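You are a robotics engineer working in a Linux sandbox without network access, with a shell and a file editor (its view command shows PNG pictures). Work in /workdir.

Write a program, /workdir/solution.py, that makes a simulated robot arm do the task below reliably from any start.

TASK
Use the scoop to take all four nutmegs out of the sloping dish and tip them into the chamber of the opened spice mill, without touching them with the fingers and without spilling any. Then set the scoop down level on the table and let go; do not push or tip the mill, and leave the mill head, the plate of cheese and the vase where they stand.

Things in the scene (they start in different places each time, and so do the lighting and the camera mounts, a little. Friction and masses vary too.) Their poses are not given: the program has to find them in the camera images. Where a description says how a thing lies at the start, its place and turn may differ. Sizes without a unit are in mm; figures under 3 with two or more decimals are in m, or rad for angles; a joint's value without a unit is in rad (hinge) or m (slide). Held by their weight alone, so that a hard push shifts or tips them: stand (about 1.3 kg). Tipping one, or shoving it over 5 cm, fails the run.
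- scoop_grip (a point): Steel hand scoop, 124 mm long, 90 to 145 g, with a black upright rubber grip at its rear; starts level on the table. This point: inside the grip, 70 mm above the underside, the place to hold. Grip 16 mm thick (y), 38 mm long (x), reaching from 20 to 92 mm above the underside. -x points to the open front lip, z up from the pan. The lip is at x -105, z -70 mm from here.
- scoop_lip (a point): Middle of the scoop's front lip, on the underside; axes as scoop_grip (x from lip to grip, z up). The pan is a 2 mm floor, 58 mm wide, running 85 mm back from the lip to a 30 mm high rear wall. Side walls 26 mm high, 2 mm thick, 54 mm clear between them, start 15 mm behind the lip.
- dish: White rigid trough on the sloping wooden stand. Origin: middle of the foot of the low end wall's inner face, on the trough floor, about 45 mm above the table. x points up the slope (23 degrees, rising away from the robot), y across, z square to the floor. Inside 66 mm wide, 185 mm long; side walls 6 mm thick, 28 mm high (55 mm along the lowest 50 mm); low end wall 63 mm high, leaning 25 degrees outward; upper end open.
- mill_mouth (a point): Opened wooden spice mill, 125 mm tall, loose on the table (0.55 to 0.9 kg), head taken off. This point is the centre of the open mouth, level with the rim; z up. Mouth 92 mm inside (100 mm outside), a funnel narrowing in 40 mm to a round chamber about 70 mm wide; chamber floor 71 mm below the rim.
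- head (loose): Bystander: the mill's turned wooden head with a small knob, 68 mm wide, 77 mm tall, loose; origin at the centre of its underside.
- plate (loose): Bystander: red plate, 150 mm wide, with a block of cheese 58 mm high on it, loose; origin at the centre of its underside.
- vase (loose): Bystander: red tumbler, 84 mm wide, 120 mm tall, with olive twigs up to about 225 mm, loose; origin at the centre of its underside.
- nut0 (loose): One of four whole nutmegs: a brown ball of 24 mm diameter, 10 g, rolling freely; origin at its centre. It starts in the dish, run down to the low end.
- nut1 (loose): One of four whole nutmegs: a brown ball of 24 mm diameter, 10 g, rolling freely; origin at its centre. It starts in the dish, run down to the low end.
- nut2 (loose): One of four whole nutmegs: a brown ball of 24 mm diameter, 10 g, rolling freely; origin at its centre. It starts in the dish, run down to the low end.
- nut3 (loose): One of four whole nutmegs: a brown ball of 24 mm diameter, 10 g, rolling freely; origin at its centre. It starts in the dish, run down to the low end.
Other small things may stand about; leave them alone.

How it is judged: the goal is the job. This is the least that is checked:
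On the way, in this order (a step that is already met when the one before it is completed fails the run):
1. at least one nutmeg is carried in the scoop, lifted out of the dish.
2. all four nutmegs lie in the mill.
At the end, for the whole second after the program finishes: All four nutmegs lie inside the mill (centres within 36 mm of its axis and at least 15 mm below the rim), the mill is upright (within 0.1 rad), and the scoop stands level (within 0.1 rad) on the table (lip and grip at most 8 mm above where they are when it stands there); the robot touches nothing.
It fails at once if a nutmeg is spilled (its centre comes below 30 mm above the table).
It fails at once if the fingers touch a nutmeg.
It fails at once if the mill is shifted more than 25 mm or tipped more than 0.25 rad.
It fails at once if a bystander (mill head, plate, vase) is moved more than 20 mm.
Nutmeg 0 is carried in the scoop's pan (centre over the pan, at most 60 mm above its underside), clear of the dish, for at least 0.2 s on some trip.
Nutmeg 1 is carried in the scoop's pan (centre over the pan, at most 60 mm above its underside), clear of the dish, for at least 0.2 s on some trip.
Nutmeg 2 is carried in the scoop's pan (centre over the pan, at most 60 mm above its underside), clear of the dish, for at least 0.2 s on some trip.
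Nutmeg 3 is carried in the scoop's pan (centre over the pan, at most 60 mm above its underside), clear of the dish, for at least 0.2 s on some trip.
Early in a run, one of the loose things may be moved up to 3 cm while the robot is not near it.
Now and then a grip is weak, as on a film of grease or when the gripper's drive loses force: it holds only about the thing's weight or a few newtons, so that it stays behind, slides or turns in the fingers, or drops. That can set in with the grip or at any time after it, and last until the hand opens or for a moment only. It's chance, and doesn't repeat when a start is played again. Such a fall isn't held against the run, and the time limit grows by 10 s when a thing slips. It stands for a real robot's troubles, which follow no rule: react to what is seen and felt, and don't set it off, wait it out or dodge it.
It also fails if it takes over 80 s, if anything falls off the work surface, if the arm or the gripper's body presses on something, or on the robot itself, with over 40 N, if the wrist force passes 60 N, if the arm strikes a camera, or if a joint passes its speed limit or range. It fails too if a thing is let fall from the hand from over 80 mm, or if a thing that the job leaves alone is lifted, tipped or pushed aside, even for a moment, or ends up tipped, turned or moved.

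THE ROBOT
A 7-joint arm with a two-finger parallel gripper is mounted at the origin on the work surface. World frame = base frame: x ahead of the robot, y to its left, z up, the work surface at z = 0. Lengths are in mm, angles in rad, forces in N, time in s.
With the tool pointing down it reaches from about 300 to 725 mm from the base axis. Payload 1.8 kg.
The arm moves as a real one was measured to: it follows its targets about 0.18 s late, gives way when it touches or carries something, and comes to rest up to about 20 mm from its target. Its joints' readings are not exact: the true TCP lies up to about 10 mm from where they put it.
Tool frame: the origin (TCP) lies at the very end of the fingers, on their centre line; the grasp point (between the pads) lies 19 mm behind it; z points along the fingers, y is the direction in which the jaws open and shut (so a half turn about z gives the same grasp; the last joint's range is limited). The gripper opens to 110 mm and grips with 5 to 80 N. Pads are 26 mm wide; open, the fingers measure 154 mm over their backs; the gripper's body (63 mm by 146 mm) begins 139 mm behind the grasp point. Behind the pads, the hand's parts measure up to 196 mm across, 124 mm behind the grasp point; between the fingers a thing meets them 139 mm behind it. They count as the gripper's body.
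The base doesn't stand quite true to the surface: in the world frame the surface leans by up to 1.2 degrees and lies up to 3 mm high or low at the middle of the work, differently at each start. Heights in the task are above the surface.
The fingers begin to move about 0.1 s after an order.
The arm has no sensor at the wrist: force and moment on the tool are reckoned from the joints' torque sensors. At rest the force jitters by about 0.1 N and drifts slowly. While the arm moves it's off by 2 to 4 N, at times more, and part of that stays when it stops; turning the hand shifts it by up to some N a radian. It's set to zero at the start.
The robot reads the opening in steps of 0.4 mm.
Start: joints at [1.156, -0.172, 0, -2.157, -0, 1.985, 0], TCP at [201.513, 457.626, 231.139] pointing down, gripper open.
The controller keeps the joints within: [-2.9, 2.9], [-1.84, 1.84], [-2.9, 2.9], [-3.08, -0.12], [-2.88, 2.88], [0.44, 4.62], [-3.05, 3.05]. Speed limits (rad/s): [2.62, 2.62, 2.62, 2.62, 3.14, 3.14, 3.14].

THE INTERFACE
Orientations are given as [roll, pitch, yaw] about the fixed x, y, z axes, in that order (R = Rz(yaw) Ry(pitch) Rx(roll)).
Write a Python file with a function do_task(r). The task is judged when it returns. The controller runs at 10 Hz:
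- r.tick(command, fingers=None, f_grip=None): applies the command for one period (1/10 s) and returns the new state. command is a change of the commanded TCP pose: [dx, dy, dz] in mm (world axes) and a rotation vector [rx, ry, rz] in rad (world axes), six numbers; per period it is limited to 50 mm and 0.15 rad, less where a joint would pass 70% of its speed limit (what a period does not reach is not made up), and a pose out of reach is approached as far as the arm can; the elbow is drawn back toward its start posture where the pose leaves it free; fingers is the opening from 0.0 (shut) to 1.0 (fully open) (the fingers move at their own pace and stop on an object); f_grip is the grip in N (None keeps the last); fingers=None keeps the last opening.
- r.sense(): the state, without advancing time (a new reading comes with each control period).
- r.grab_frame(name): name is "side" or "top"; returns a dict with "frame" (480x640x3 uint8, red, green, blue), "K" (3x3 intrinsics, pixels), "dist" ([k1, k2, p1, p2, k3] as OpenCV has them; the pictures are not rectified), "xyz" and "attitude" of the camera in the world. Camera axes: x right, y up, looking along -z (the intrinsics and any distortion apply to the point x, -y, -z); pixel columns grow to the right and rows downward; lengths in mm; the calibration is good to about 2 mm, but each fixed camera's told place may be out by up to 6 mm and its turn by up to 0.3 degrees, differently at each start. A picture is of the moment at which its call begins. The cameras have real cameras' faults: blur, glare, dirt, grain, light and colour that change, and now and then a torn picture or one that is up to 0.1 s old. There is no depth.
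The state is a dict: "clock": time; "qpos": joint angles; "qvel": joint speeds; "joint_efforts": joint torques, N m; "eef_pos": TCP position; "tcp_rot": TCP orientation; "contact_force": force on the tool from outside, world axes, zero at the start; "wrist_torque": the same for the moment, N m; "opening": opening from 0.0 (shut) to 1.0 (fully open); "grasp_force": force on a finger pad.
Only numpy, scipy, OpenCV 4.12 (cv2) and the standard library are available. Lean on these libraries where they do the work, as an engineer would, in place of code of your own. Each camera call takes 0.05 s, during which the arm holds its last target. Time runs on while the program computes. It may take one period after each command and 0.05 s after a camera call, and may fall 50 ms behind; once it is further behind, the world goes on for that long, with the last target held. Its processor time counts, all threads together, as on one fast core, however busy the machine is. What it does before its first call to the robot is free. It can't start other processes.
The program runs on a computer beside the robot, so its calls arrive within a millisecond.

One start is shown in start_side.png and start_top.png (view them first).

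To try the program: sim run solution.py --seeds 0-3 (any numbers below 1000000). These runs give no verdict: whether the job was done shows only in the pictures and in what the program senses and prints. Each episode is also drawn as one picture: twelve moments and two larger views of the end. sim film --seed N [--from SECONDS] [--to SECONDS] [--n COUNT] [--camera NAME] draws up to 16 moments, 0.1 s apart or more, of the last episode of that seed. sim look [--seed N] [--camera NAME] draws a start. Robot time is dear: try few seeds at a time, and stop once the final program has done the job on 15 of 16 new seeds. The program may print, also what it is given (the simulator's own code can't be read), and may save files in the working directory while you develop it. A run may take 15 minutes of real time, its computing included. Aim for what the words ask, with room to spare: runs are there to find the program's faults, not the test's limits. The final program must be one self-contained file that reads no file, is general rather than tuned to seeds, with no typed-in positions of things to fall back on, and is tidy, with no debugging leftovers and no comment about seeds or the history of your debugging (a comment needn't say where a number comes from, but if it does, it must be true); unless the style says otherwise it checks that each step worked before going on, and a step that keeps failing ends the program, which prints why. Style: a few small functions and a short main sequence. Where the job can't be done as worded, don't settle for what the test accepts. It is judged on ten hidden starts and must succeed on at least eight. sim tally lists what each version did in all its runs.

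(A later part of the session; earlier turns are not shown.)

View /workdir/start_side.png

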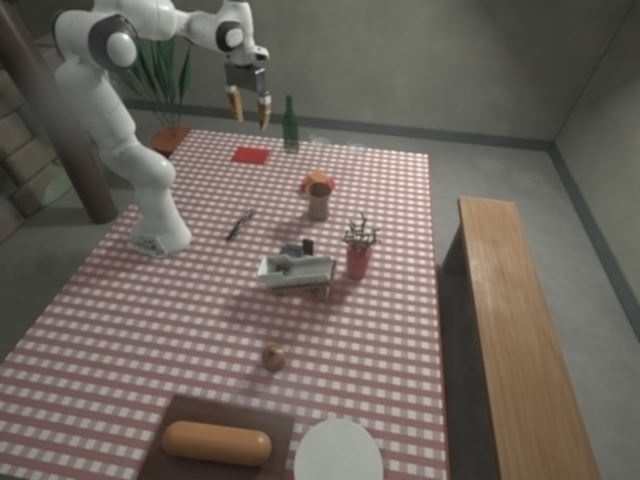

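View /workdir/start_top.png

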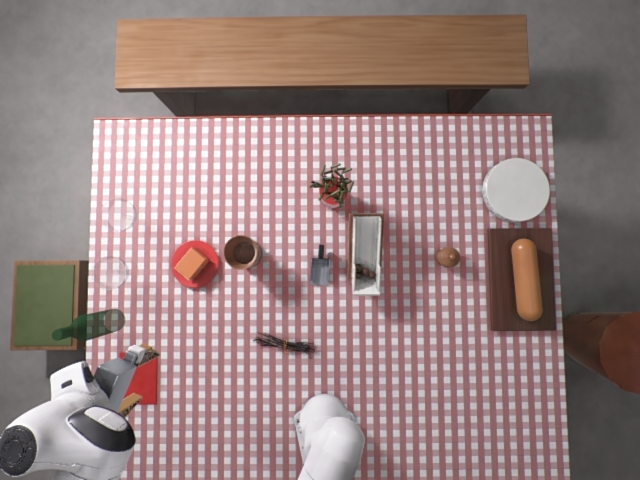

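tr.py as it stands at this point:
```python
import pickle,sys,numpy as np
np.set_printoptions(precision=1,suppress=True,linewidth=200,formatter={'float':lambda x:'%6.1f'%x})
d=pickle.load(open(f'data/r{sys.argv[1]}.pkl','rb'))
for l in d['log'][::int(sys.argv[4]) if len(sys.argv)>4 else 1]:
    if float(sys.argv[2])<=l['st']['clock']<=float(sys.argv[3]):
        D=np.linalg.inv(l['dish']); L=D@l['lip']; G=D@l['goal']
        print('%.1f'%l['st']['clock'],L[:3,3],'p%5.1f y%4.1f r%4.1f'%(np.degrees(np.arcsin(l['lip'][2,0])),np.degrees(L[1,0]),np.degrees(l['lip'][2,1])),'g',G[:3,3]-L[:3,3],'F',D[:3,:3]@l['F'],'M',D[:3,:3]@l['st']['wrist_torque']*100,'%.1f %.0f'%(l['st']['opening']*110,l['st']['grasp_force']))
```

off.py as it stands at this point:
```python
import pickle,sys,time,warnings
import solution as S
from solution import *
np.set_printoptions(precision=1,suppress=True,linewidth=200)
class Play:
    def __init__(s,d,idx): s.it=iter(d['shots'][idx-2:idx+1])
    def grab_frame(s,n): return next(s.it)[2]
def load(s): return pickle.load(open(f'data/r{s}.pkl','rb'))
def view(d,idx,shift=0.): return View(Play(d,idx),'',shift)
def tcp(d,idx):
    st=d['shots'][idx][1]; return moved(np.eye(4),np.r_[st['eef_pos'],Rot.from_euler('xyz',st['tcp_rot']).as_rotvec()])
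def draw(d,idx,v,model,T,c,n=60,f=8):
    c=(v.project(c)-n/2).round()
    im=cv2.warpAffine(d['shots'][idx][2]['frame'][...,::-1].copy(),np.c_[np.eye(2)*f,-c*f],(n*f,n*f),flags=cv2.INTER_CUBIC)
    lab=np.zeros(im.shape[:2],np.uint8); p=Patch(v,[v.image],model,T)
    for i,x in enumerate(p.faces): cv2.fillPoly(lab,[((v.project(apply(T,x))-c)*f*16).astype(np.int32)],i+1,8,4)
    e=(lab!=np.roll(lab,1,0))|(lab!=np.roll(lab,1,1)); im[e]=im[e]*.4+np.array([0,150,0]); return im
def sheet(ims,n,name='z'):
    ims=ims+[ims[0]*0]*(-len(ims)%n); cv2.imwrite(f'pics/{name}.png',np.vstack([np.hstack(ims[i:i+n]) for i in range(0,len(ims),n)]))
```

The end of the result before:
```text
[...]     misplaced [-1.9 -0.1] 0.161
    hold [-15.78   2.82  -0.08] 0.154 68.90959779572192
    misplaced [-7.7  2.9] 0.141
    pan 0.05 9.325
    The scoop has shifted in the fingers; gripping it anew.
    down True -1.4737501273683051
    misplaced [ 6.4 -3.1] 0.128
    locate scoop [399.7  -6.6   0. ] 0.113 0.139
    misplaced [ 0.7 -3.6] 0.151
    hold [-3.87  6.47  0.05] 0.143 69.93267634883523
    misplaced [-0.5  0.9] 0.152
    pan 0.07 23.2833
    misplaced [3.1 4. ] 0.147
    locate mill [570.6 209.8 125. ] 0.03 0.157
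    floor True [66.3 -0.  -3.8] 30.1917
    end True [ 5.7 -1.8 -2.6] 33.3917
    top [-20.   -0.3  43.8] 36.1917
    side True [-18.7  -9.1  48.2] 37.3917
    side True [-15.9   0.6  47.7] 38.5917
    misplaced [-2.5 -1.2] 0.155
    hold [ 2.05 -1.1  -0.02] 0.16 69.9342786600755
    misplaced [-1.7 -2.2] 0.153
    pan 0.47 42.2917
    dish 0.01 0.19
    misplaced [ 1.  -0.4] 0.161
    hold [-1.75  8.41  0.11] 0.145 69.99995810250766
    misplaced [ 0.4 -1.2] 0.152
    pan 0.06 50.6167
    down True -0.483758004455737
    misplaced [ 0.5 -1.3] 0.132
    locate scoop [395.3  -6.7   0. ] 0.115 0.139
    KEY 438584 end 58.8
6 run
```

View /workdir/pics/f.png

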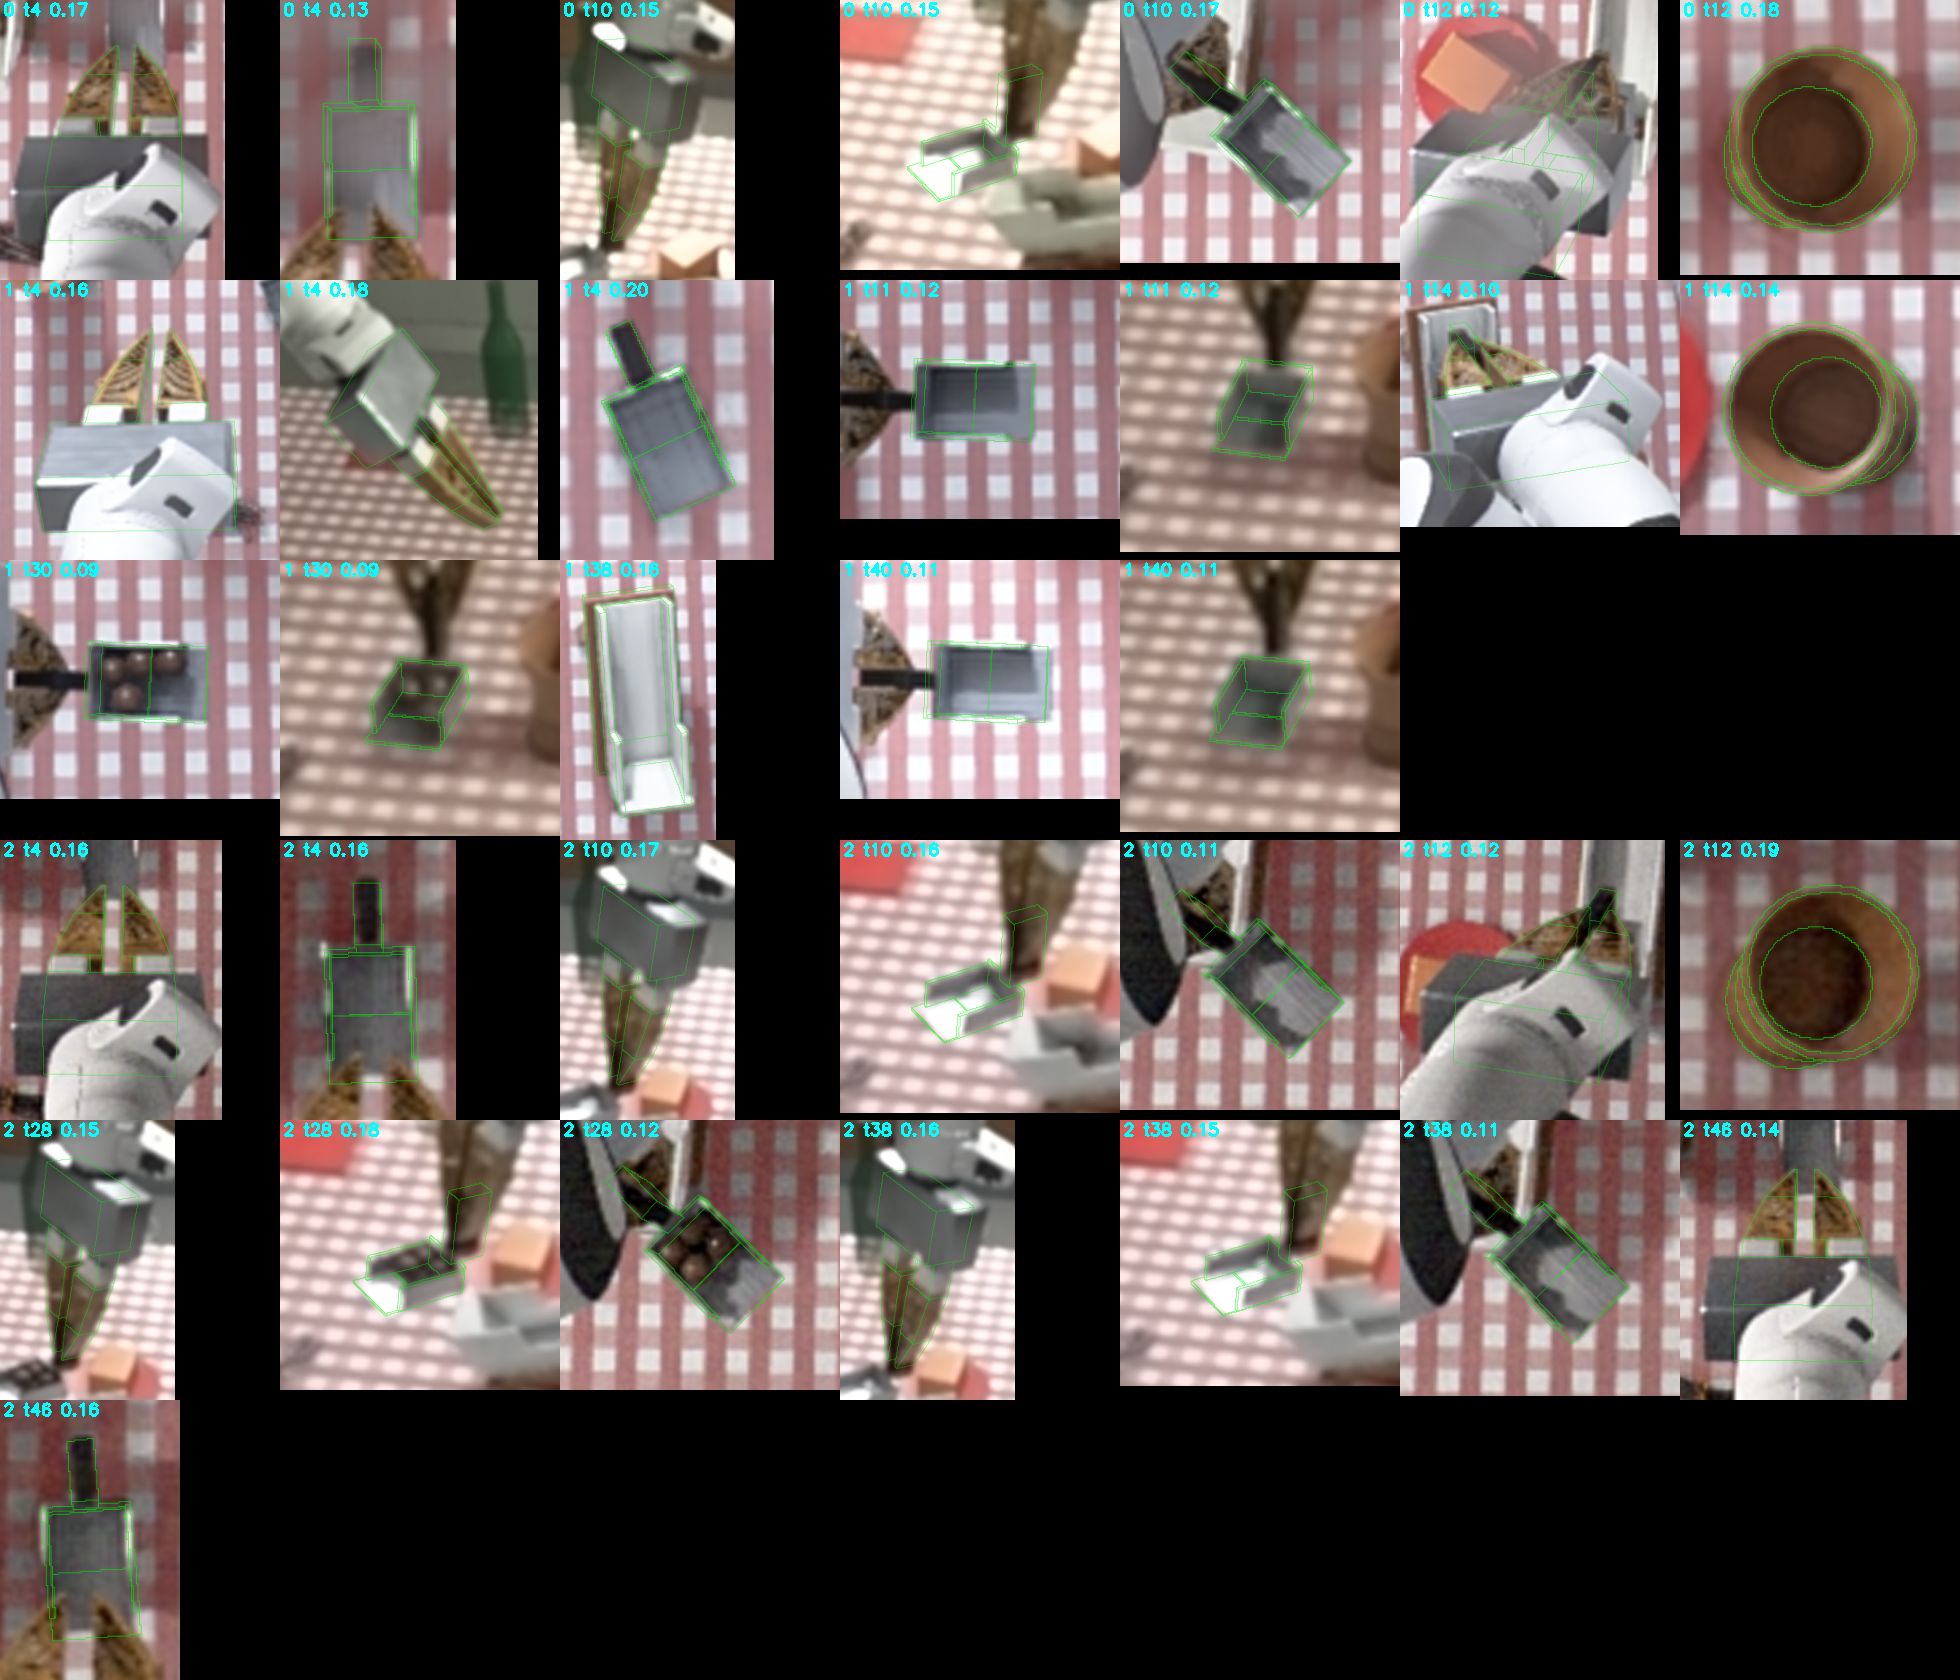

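```bash
cd /workdir; sim film --seed 5 --from 3 --to 6.3 --n 12 --camera top; sim film --seed 3 --from 47 --to 52 --n 12;  python3 tr.py 3 48 52 1 | cut -c1-40,78-; cat > o4.py <<'E'
from off import *
ims=[]
for s in (0,2,3,4,5):
    d=load(s);F=d['fits']
    for i,f in enumerate(F):
        if d['shots'][f['idx']][0]=='side' and len(f['p'])==3 and len(ims)<12:
            v=view(d,f['idx']);v.eye=f['eye'];T=f['T'];H=T@PADS@np.linalg.inv(pose((f['p'][0],0,f['p'][1]),0,f['p'][2]))@np.linalg.inv(PADS)@np.linalg.inv(GRASP)
            a=draw(d,f['idx'],v,PAN+GRIP,T,apply(T,(70,0,40)),60,8);b=draw(d,f['idx'],v,HAND,H,apply(T,(70,0,40)),60,8)
            im=np.where((a[...,1:2].astype(int)-a[...,0:1]>60),a,b); cv2.putText(im,f"{s} {f['p'].round(2).tolist()}",(5,20),0,.7,(255,0,0),2);ims.append(im)
sheet(ims,4)
E
python3 o4.py; ls -t pics | head -3
```

View /workdir/pics/z.png

```text
picture: /workdir/pics/part_2_5.png
picture: /workdir/pics/part_3_3.png
48.1 [  -7.4  163.8   15.8] p -0.9 y 5.3 1.3    1.2    0.5] M [  -6.2   -7.5   -0.9] 70.1 0
48.2 [  -9.2  162.8   17.4] p -0.9 y 5.2 0.4    0.7    1.0] M [ -10.3    2.8   -0.7] 70.1 0
48.3 [ -11.1  162.1   17.4] p -0.7 y 5.1 1.6    0.8    0.9] M [ -10.1   -5.1    0.7] 70.1 0
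48.4 [ -13.5  162.2   15.0] p -0.4 y 5.1 1.7    1.6    1.7] M [  -6.1   -5.0    1.7] 70.1 0
48.5 [ -17.0  163.2   10.6] p -0.2 y 5.2 1.3    1.5    2.0] M [  -5.7   -3.9   -0.7] 70.1 0
48.6 [ -21.4  164.6    6.1] p -0.1 y 5.3 0.5    2.0    1.3] M [   1.0    3.5   -0.8] 70.1 0
48.7 [ -25.4  165.3    1.4] p -0.1 y 5.4 0.5    1.2    2.2] M [  -5.5    4.1   -3.0] 70.1 0
48.8 [ -28.1  165.1   -4.9] p -0.1 y 5.3 0.6    0.4    2.2] M [ -11.8    3.5   -3.3] 70.1 0
48.9 [ -29.8  164.2  -13.1] p -0.0 y 5.3 0.9    1.6    1.4] M [  -2.8   -0.9   -1.1] 70.1 0
49.0 [ -32.0  163.2  -22.2] p -0.1 y 5.2 1.5    0.3    1.9] M [ -14.4   -8.3   -2.7] 70.1 0
49.1 [ -34.9  162.6  -30.0] p -0.2 y 5.1 1.6    0.9    0.6] M [  -9.9   -8.2   -2.0] 70.1 0
49.2 [ -37.3  162.7  -34.9] p -0.3 y 5.2 1.3    0.2    0.1] M [ -16.1   -7.0   -2.2] 70.1 0
49.3 [ -38.1  163.3  -36.2] p -0.4 y 5.2 0.3   -0.4    1.3] M [ -18.8    8.9   -3.9] 70.1 0
49.4 [ -37.2  164.0  -36.5] p -0.3 y 5.3 0.7   -0.1    1.9] M [ -15.2   -0.3   -3.3] 70.1 0
49.5 [ -36.2  164.1  -36.5] p -0.1 y 5.3 1.4    0.1    2.1] M [ -15.1   -7.0   -3.0] 70.1 0
49.6 [ -35.5  163.9  -36.1] p -0.0 y 5.3 1.1    0.1    1.0] M [ -14.8   -1.1   -3.4] 70.1 0
49.7 [ -34.7  163.4  -35.6] p  0.1 y 5.2 0.8    0.2    1.2] M [ -15.0    0.5   -3.0] 44.2 0
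49.8 [ -34.2  163.0  -35.2] p  0.1 y 5.2 0.8    0.8    0.9] M [   2.6   -0.2  -12.7] 13.0 70
49.9 [ -34.2  162.9  -35.2] p  0.1 y 5.2 0.7    0.0    0.4] M [ -20.6   -3.2    1.2] 13.0 70
50.0 [ -34.2  163.1  -35.2] p  0.1 y 5.2 0.7    0.2    0.4] M [ -22.1   -0.1    4.5] 15.4 10
50.1 [ -34.2  163.3  -35.2] p  0.1 y 5.2 0.8   -0.3    0.7] M [ -27.9    0.5    5.5] 15.4 7
50.2 [ -33.8  163.4  -35.0] p  0.2 y 5.2 0.4   -0.1   -0.5] M [ -24.6    6.0    4.8] 15.4 6
50.3 [ -30.8  163.3  -33.0] p  0.5 y 5.2 0.2    0.3   -1.0] M [ -15.0    5.8   -0.8] 15.4 6
50.4 [ -26.6  163.5  -24.8] p  0.7 y 5.3-0.1    1.2   -1.4] M [ -14.5   -0.6    3.1] 15.4 6
50.5 [ -21.4  163.9   -7.0] p  0.5 y 5.3-0.4    0.6   -0.4] M [ -17.6    3.4    1.5] 15.1 6
50.6 [ -12.7  164.4   18.2] p  0.1 y 5.2 1.1    0.8    0.9] M [ -10.0   -3.5   -1.6] 4.2 0
z.png
part_3_3.png
part_2_5.png
```

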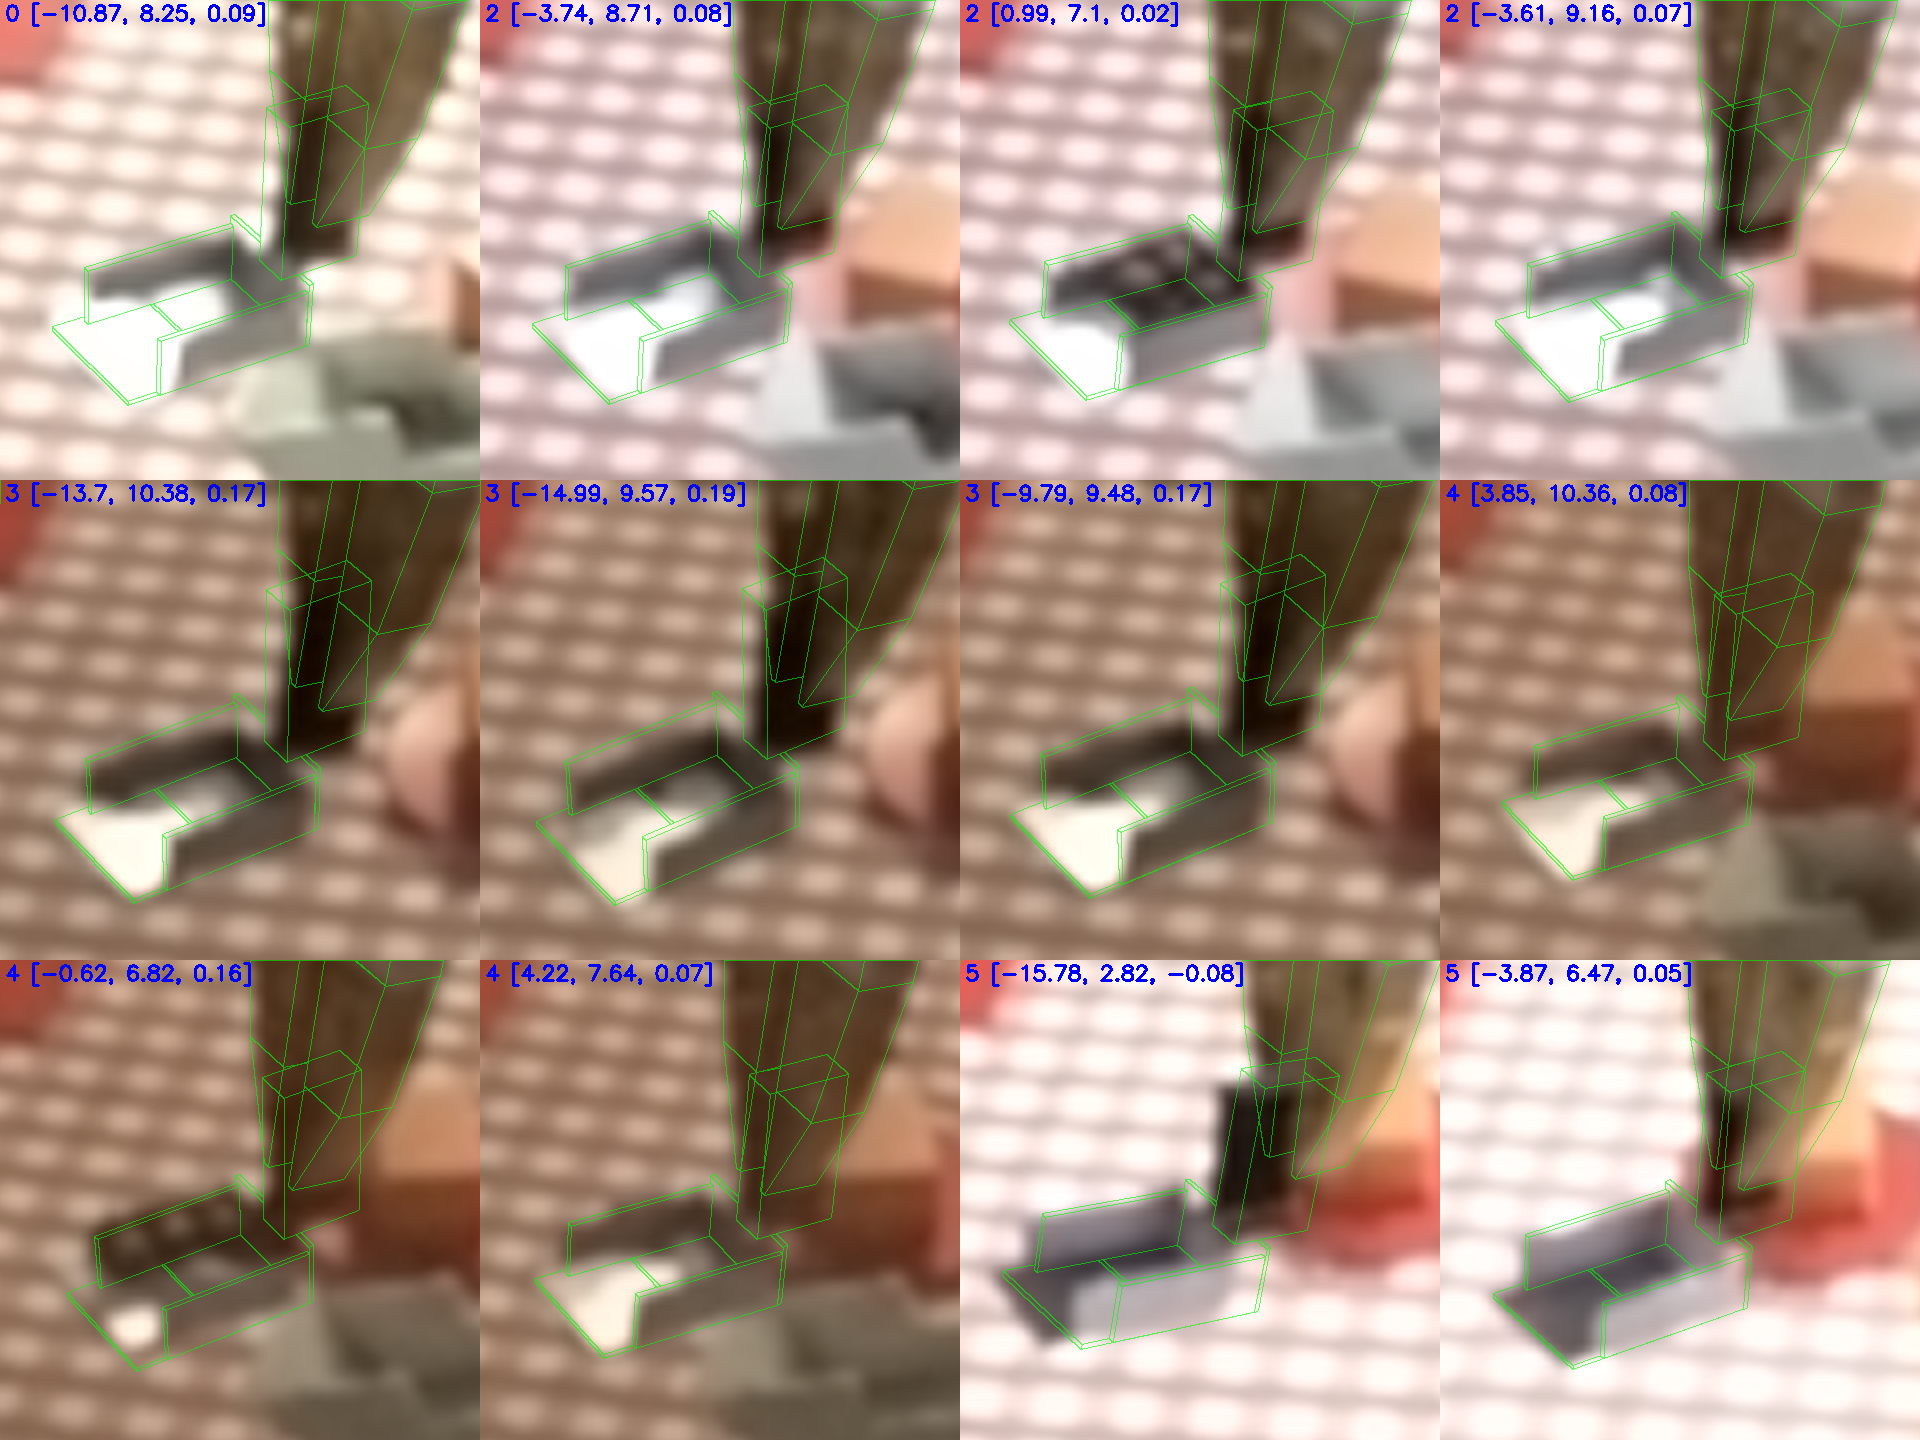

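View /workdir/pics/part_2_5.png

```bash
cd /workdir; cat > o5.py <<'E'
from off import *
for s in (0,2,3,4,5):
    d=load(s)
    for i in (8,): print(s,[round(d['shots'][j][1]['clock'],2) for j in (6,7,8)],d['shots'][i][1]['qpos'].round(2).tolist(),d['shots'][i][1]['eef_pos'])
    Q=np.array([l['st']['qpos'] for l in d['log']]);print('  ',Q.min(0).round(2).tolist(),Q.max(0).round(2).tolist())
E
python3 o5.py; sim film --seed 1 --from 2 --to 3.2 --n 4; ls -t pics | head -1
```

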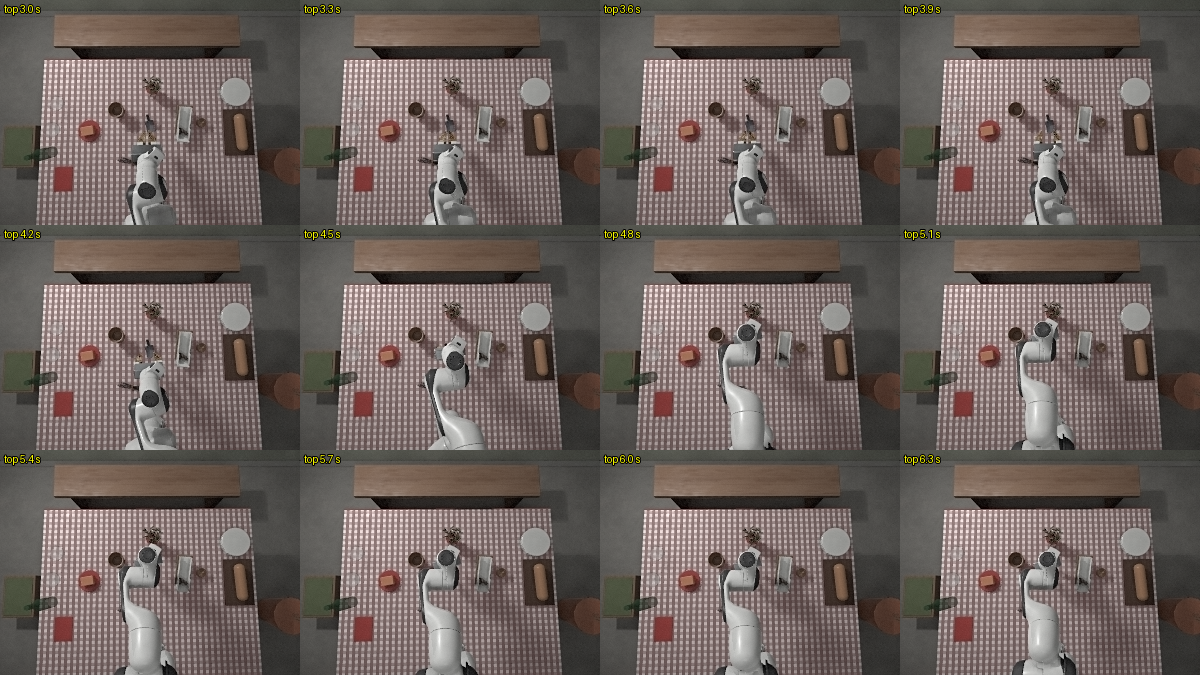

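```text
0 [3.52, 3.58, 3.62] [0.21, -0.68, -0.22, -3.06, -0.59, 2.9, 0.54] [433.3  44.1 143.8]
   [0.18, -0.95, -0.46, -3.06, -0.6, 1.75, -0.41] [1.16, 0.16, 0.22, -1.96, 0.05, 2.9, 0.83]
2 [3.37, 3.42, 3.47] [0.18, -0.67, -0.3, -3.06, -0.6, 2.91, 0.45] [438.1  14.3 144.5]
   [-0.33, -0.97, -0.53, -3.06, -0.61, 1.5, -2.44] [1.16, 0.41, 0.4, -1.4, 0.31, 2.94, 1.01]
3 [3.52, 3.58, 3.62] [0.15, -0.6, -0.42, -3.01, -0.55, 2.96, 0.24] [454.3 -37.3 142.5]
   [-0.07, -0.95, -0.66, -3.01, -0.55, 1.75, -0.41] [1.16, 0.29, 0.19, -1.92, 0.12, 3.02, 0.24]
4 [3.52, 3.57, 3.62] [0.16, -0.51, -0.23, -2.97, -0.51, 2.99, 0.41] [471.9  20.  142.6]
   [-0.26, -0.83, -0.49, -2.97, -0.62, 1.61, -2.44] [1.16, 0.37, 0.34, -1.47, 0.2, 3.01, 1.04]
5 [3.41, 3.46, 3.51] [0.18, -0.7, -0.33, -3.07, -0.63, 2.9, 0.45] [434.3   9.7 144.8]
   [-0.42, -1.04, -0.64, -3.07, -0.64, 1.66, -1.86] [1.16, 0.25, 0.3, -1.68, 0.5, 2.97, 0.46]
picture: /workdir/pics/part_4_1.png
part_4_1.png
```

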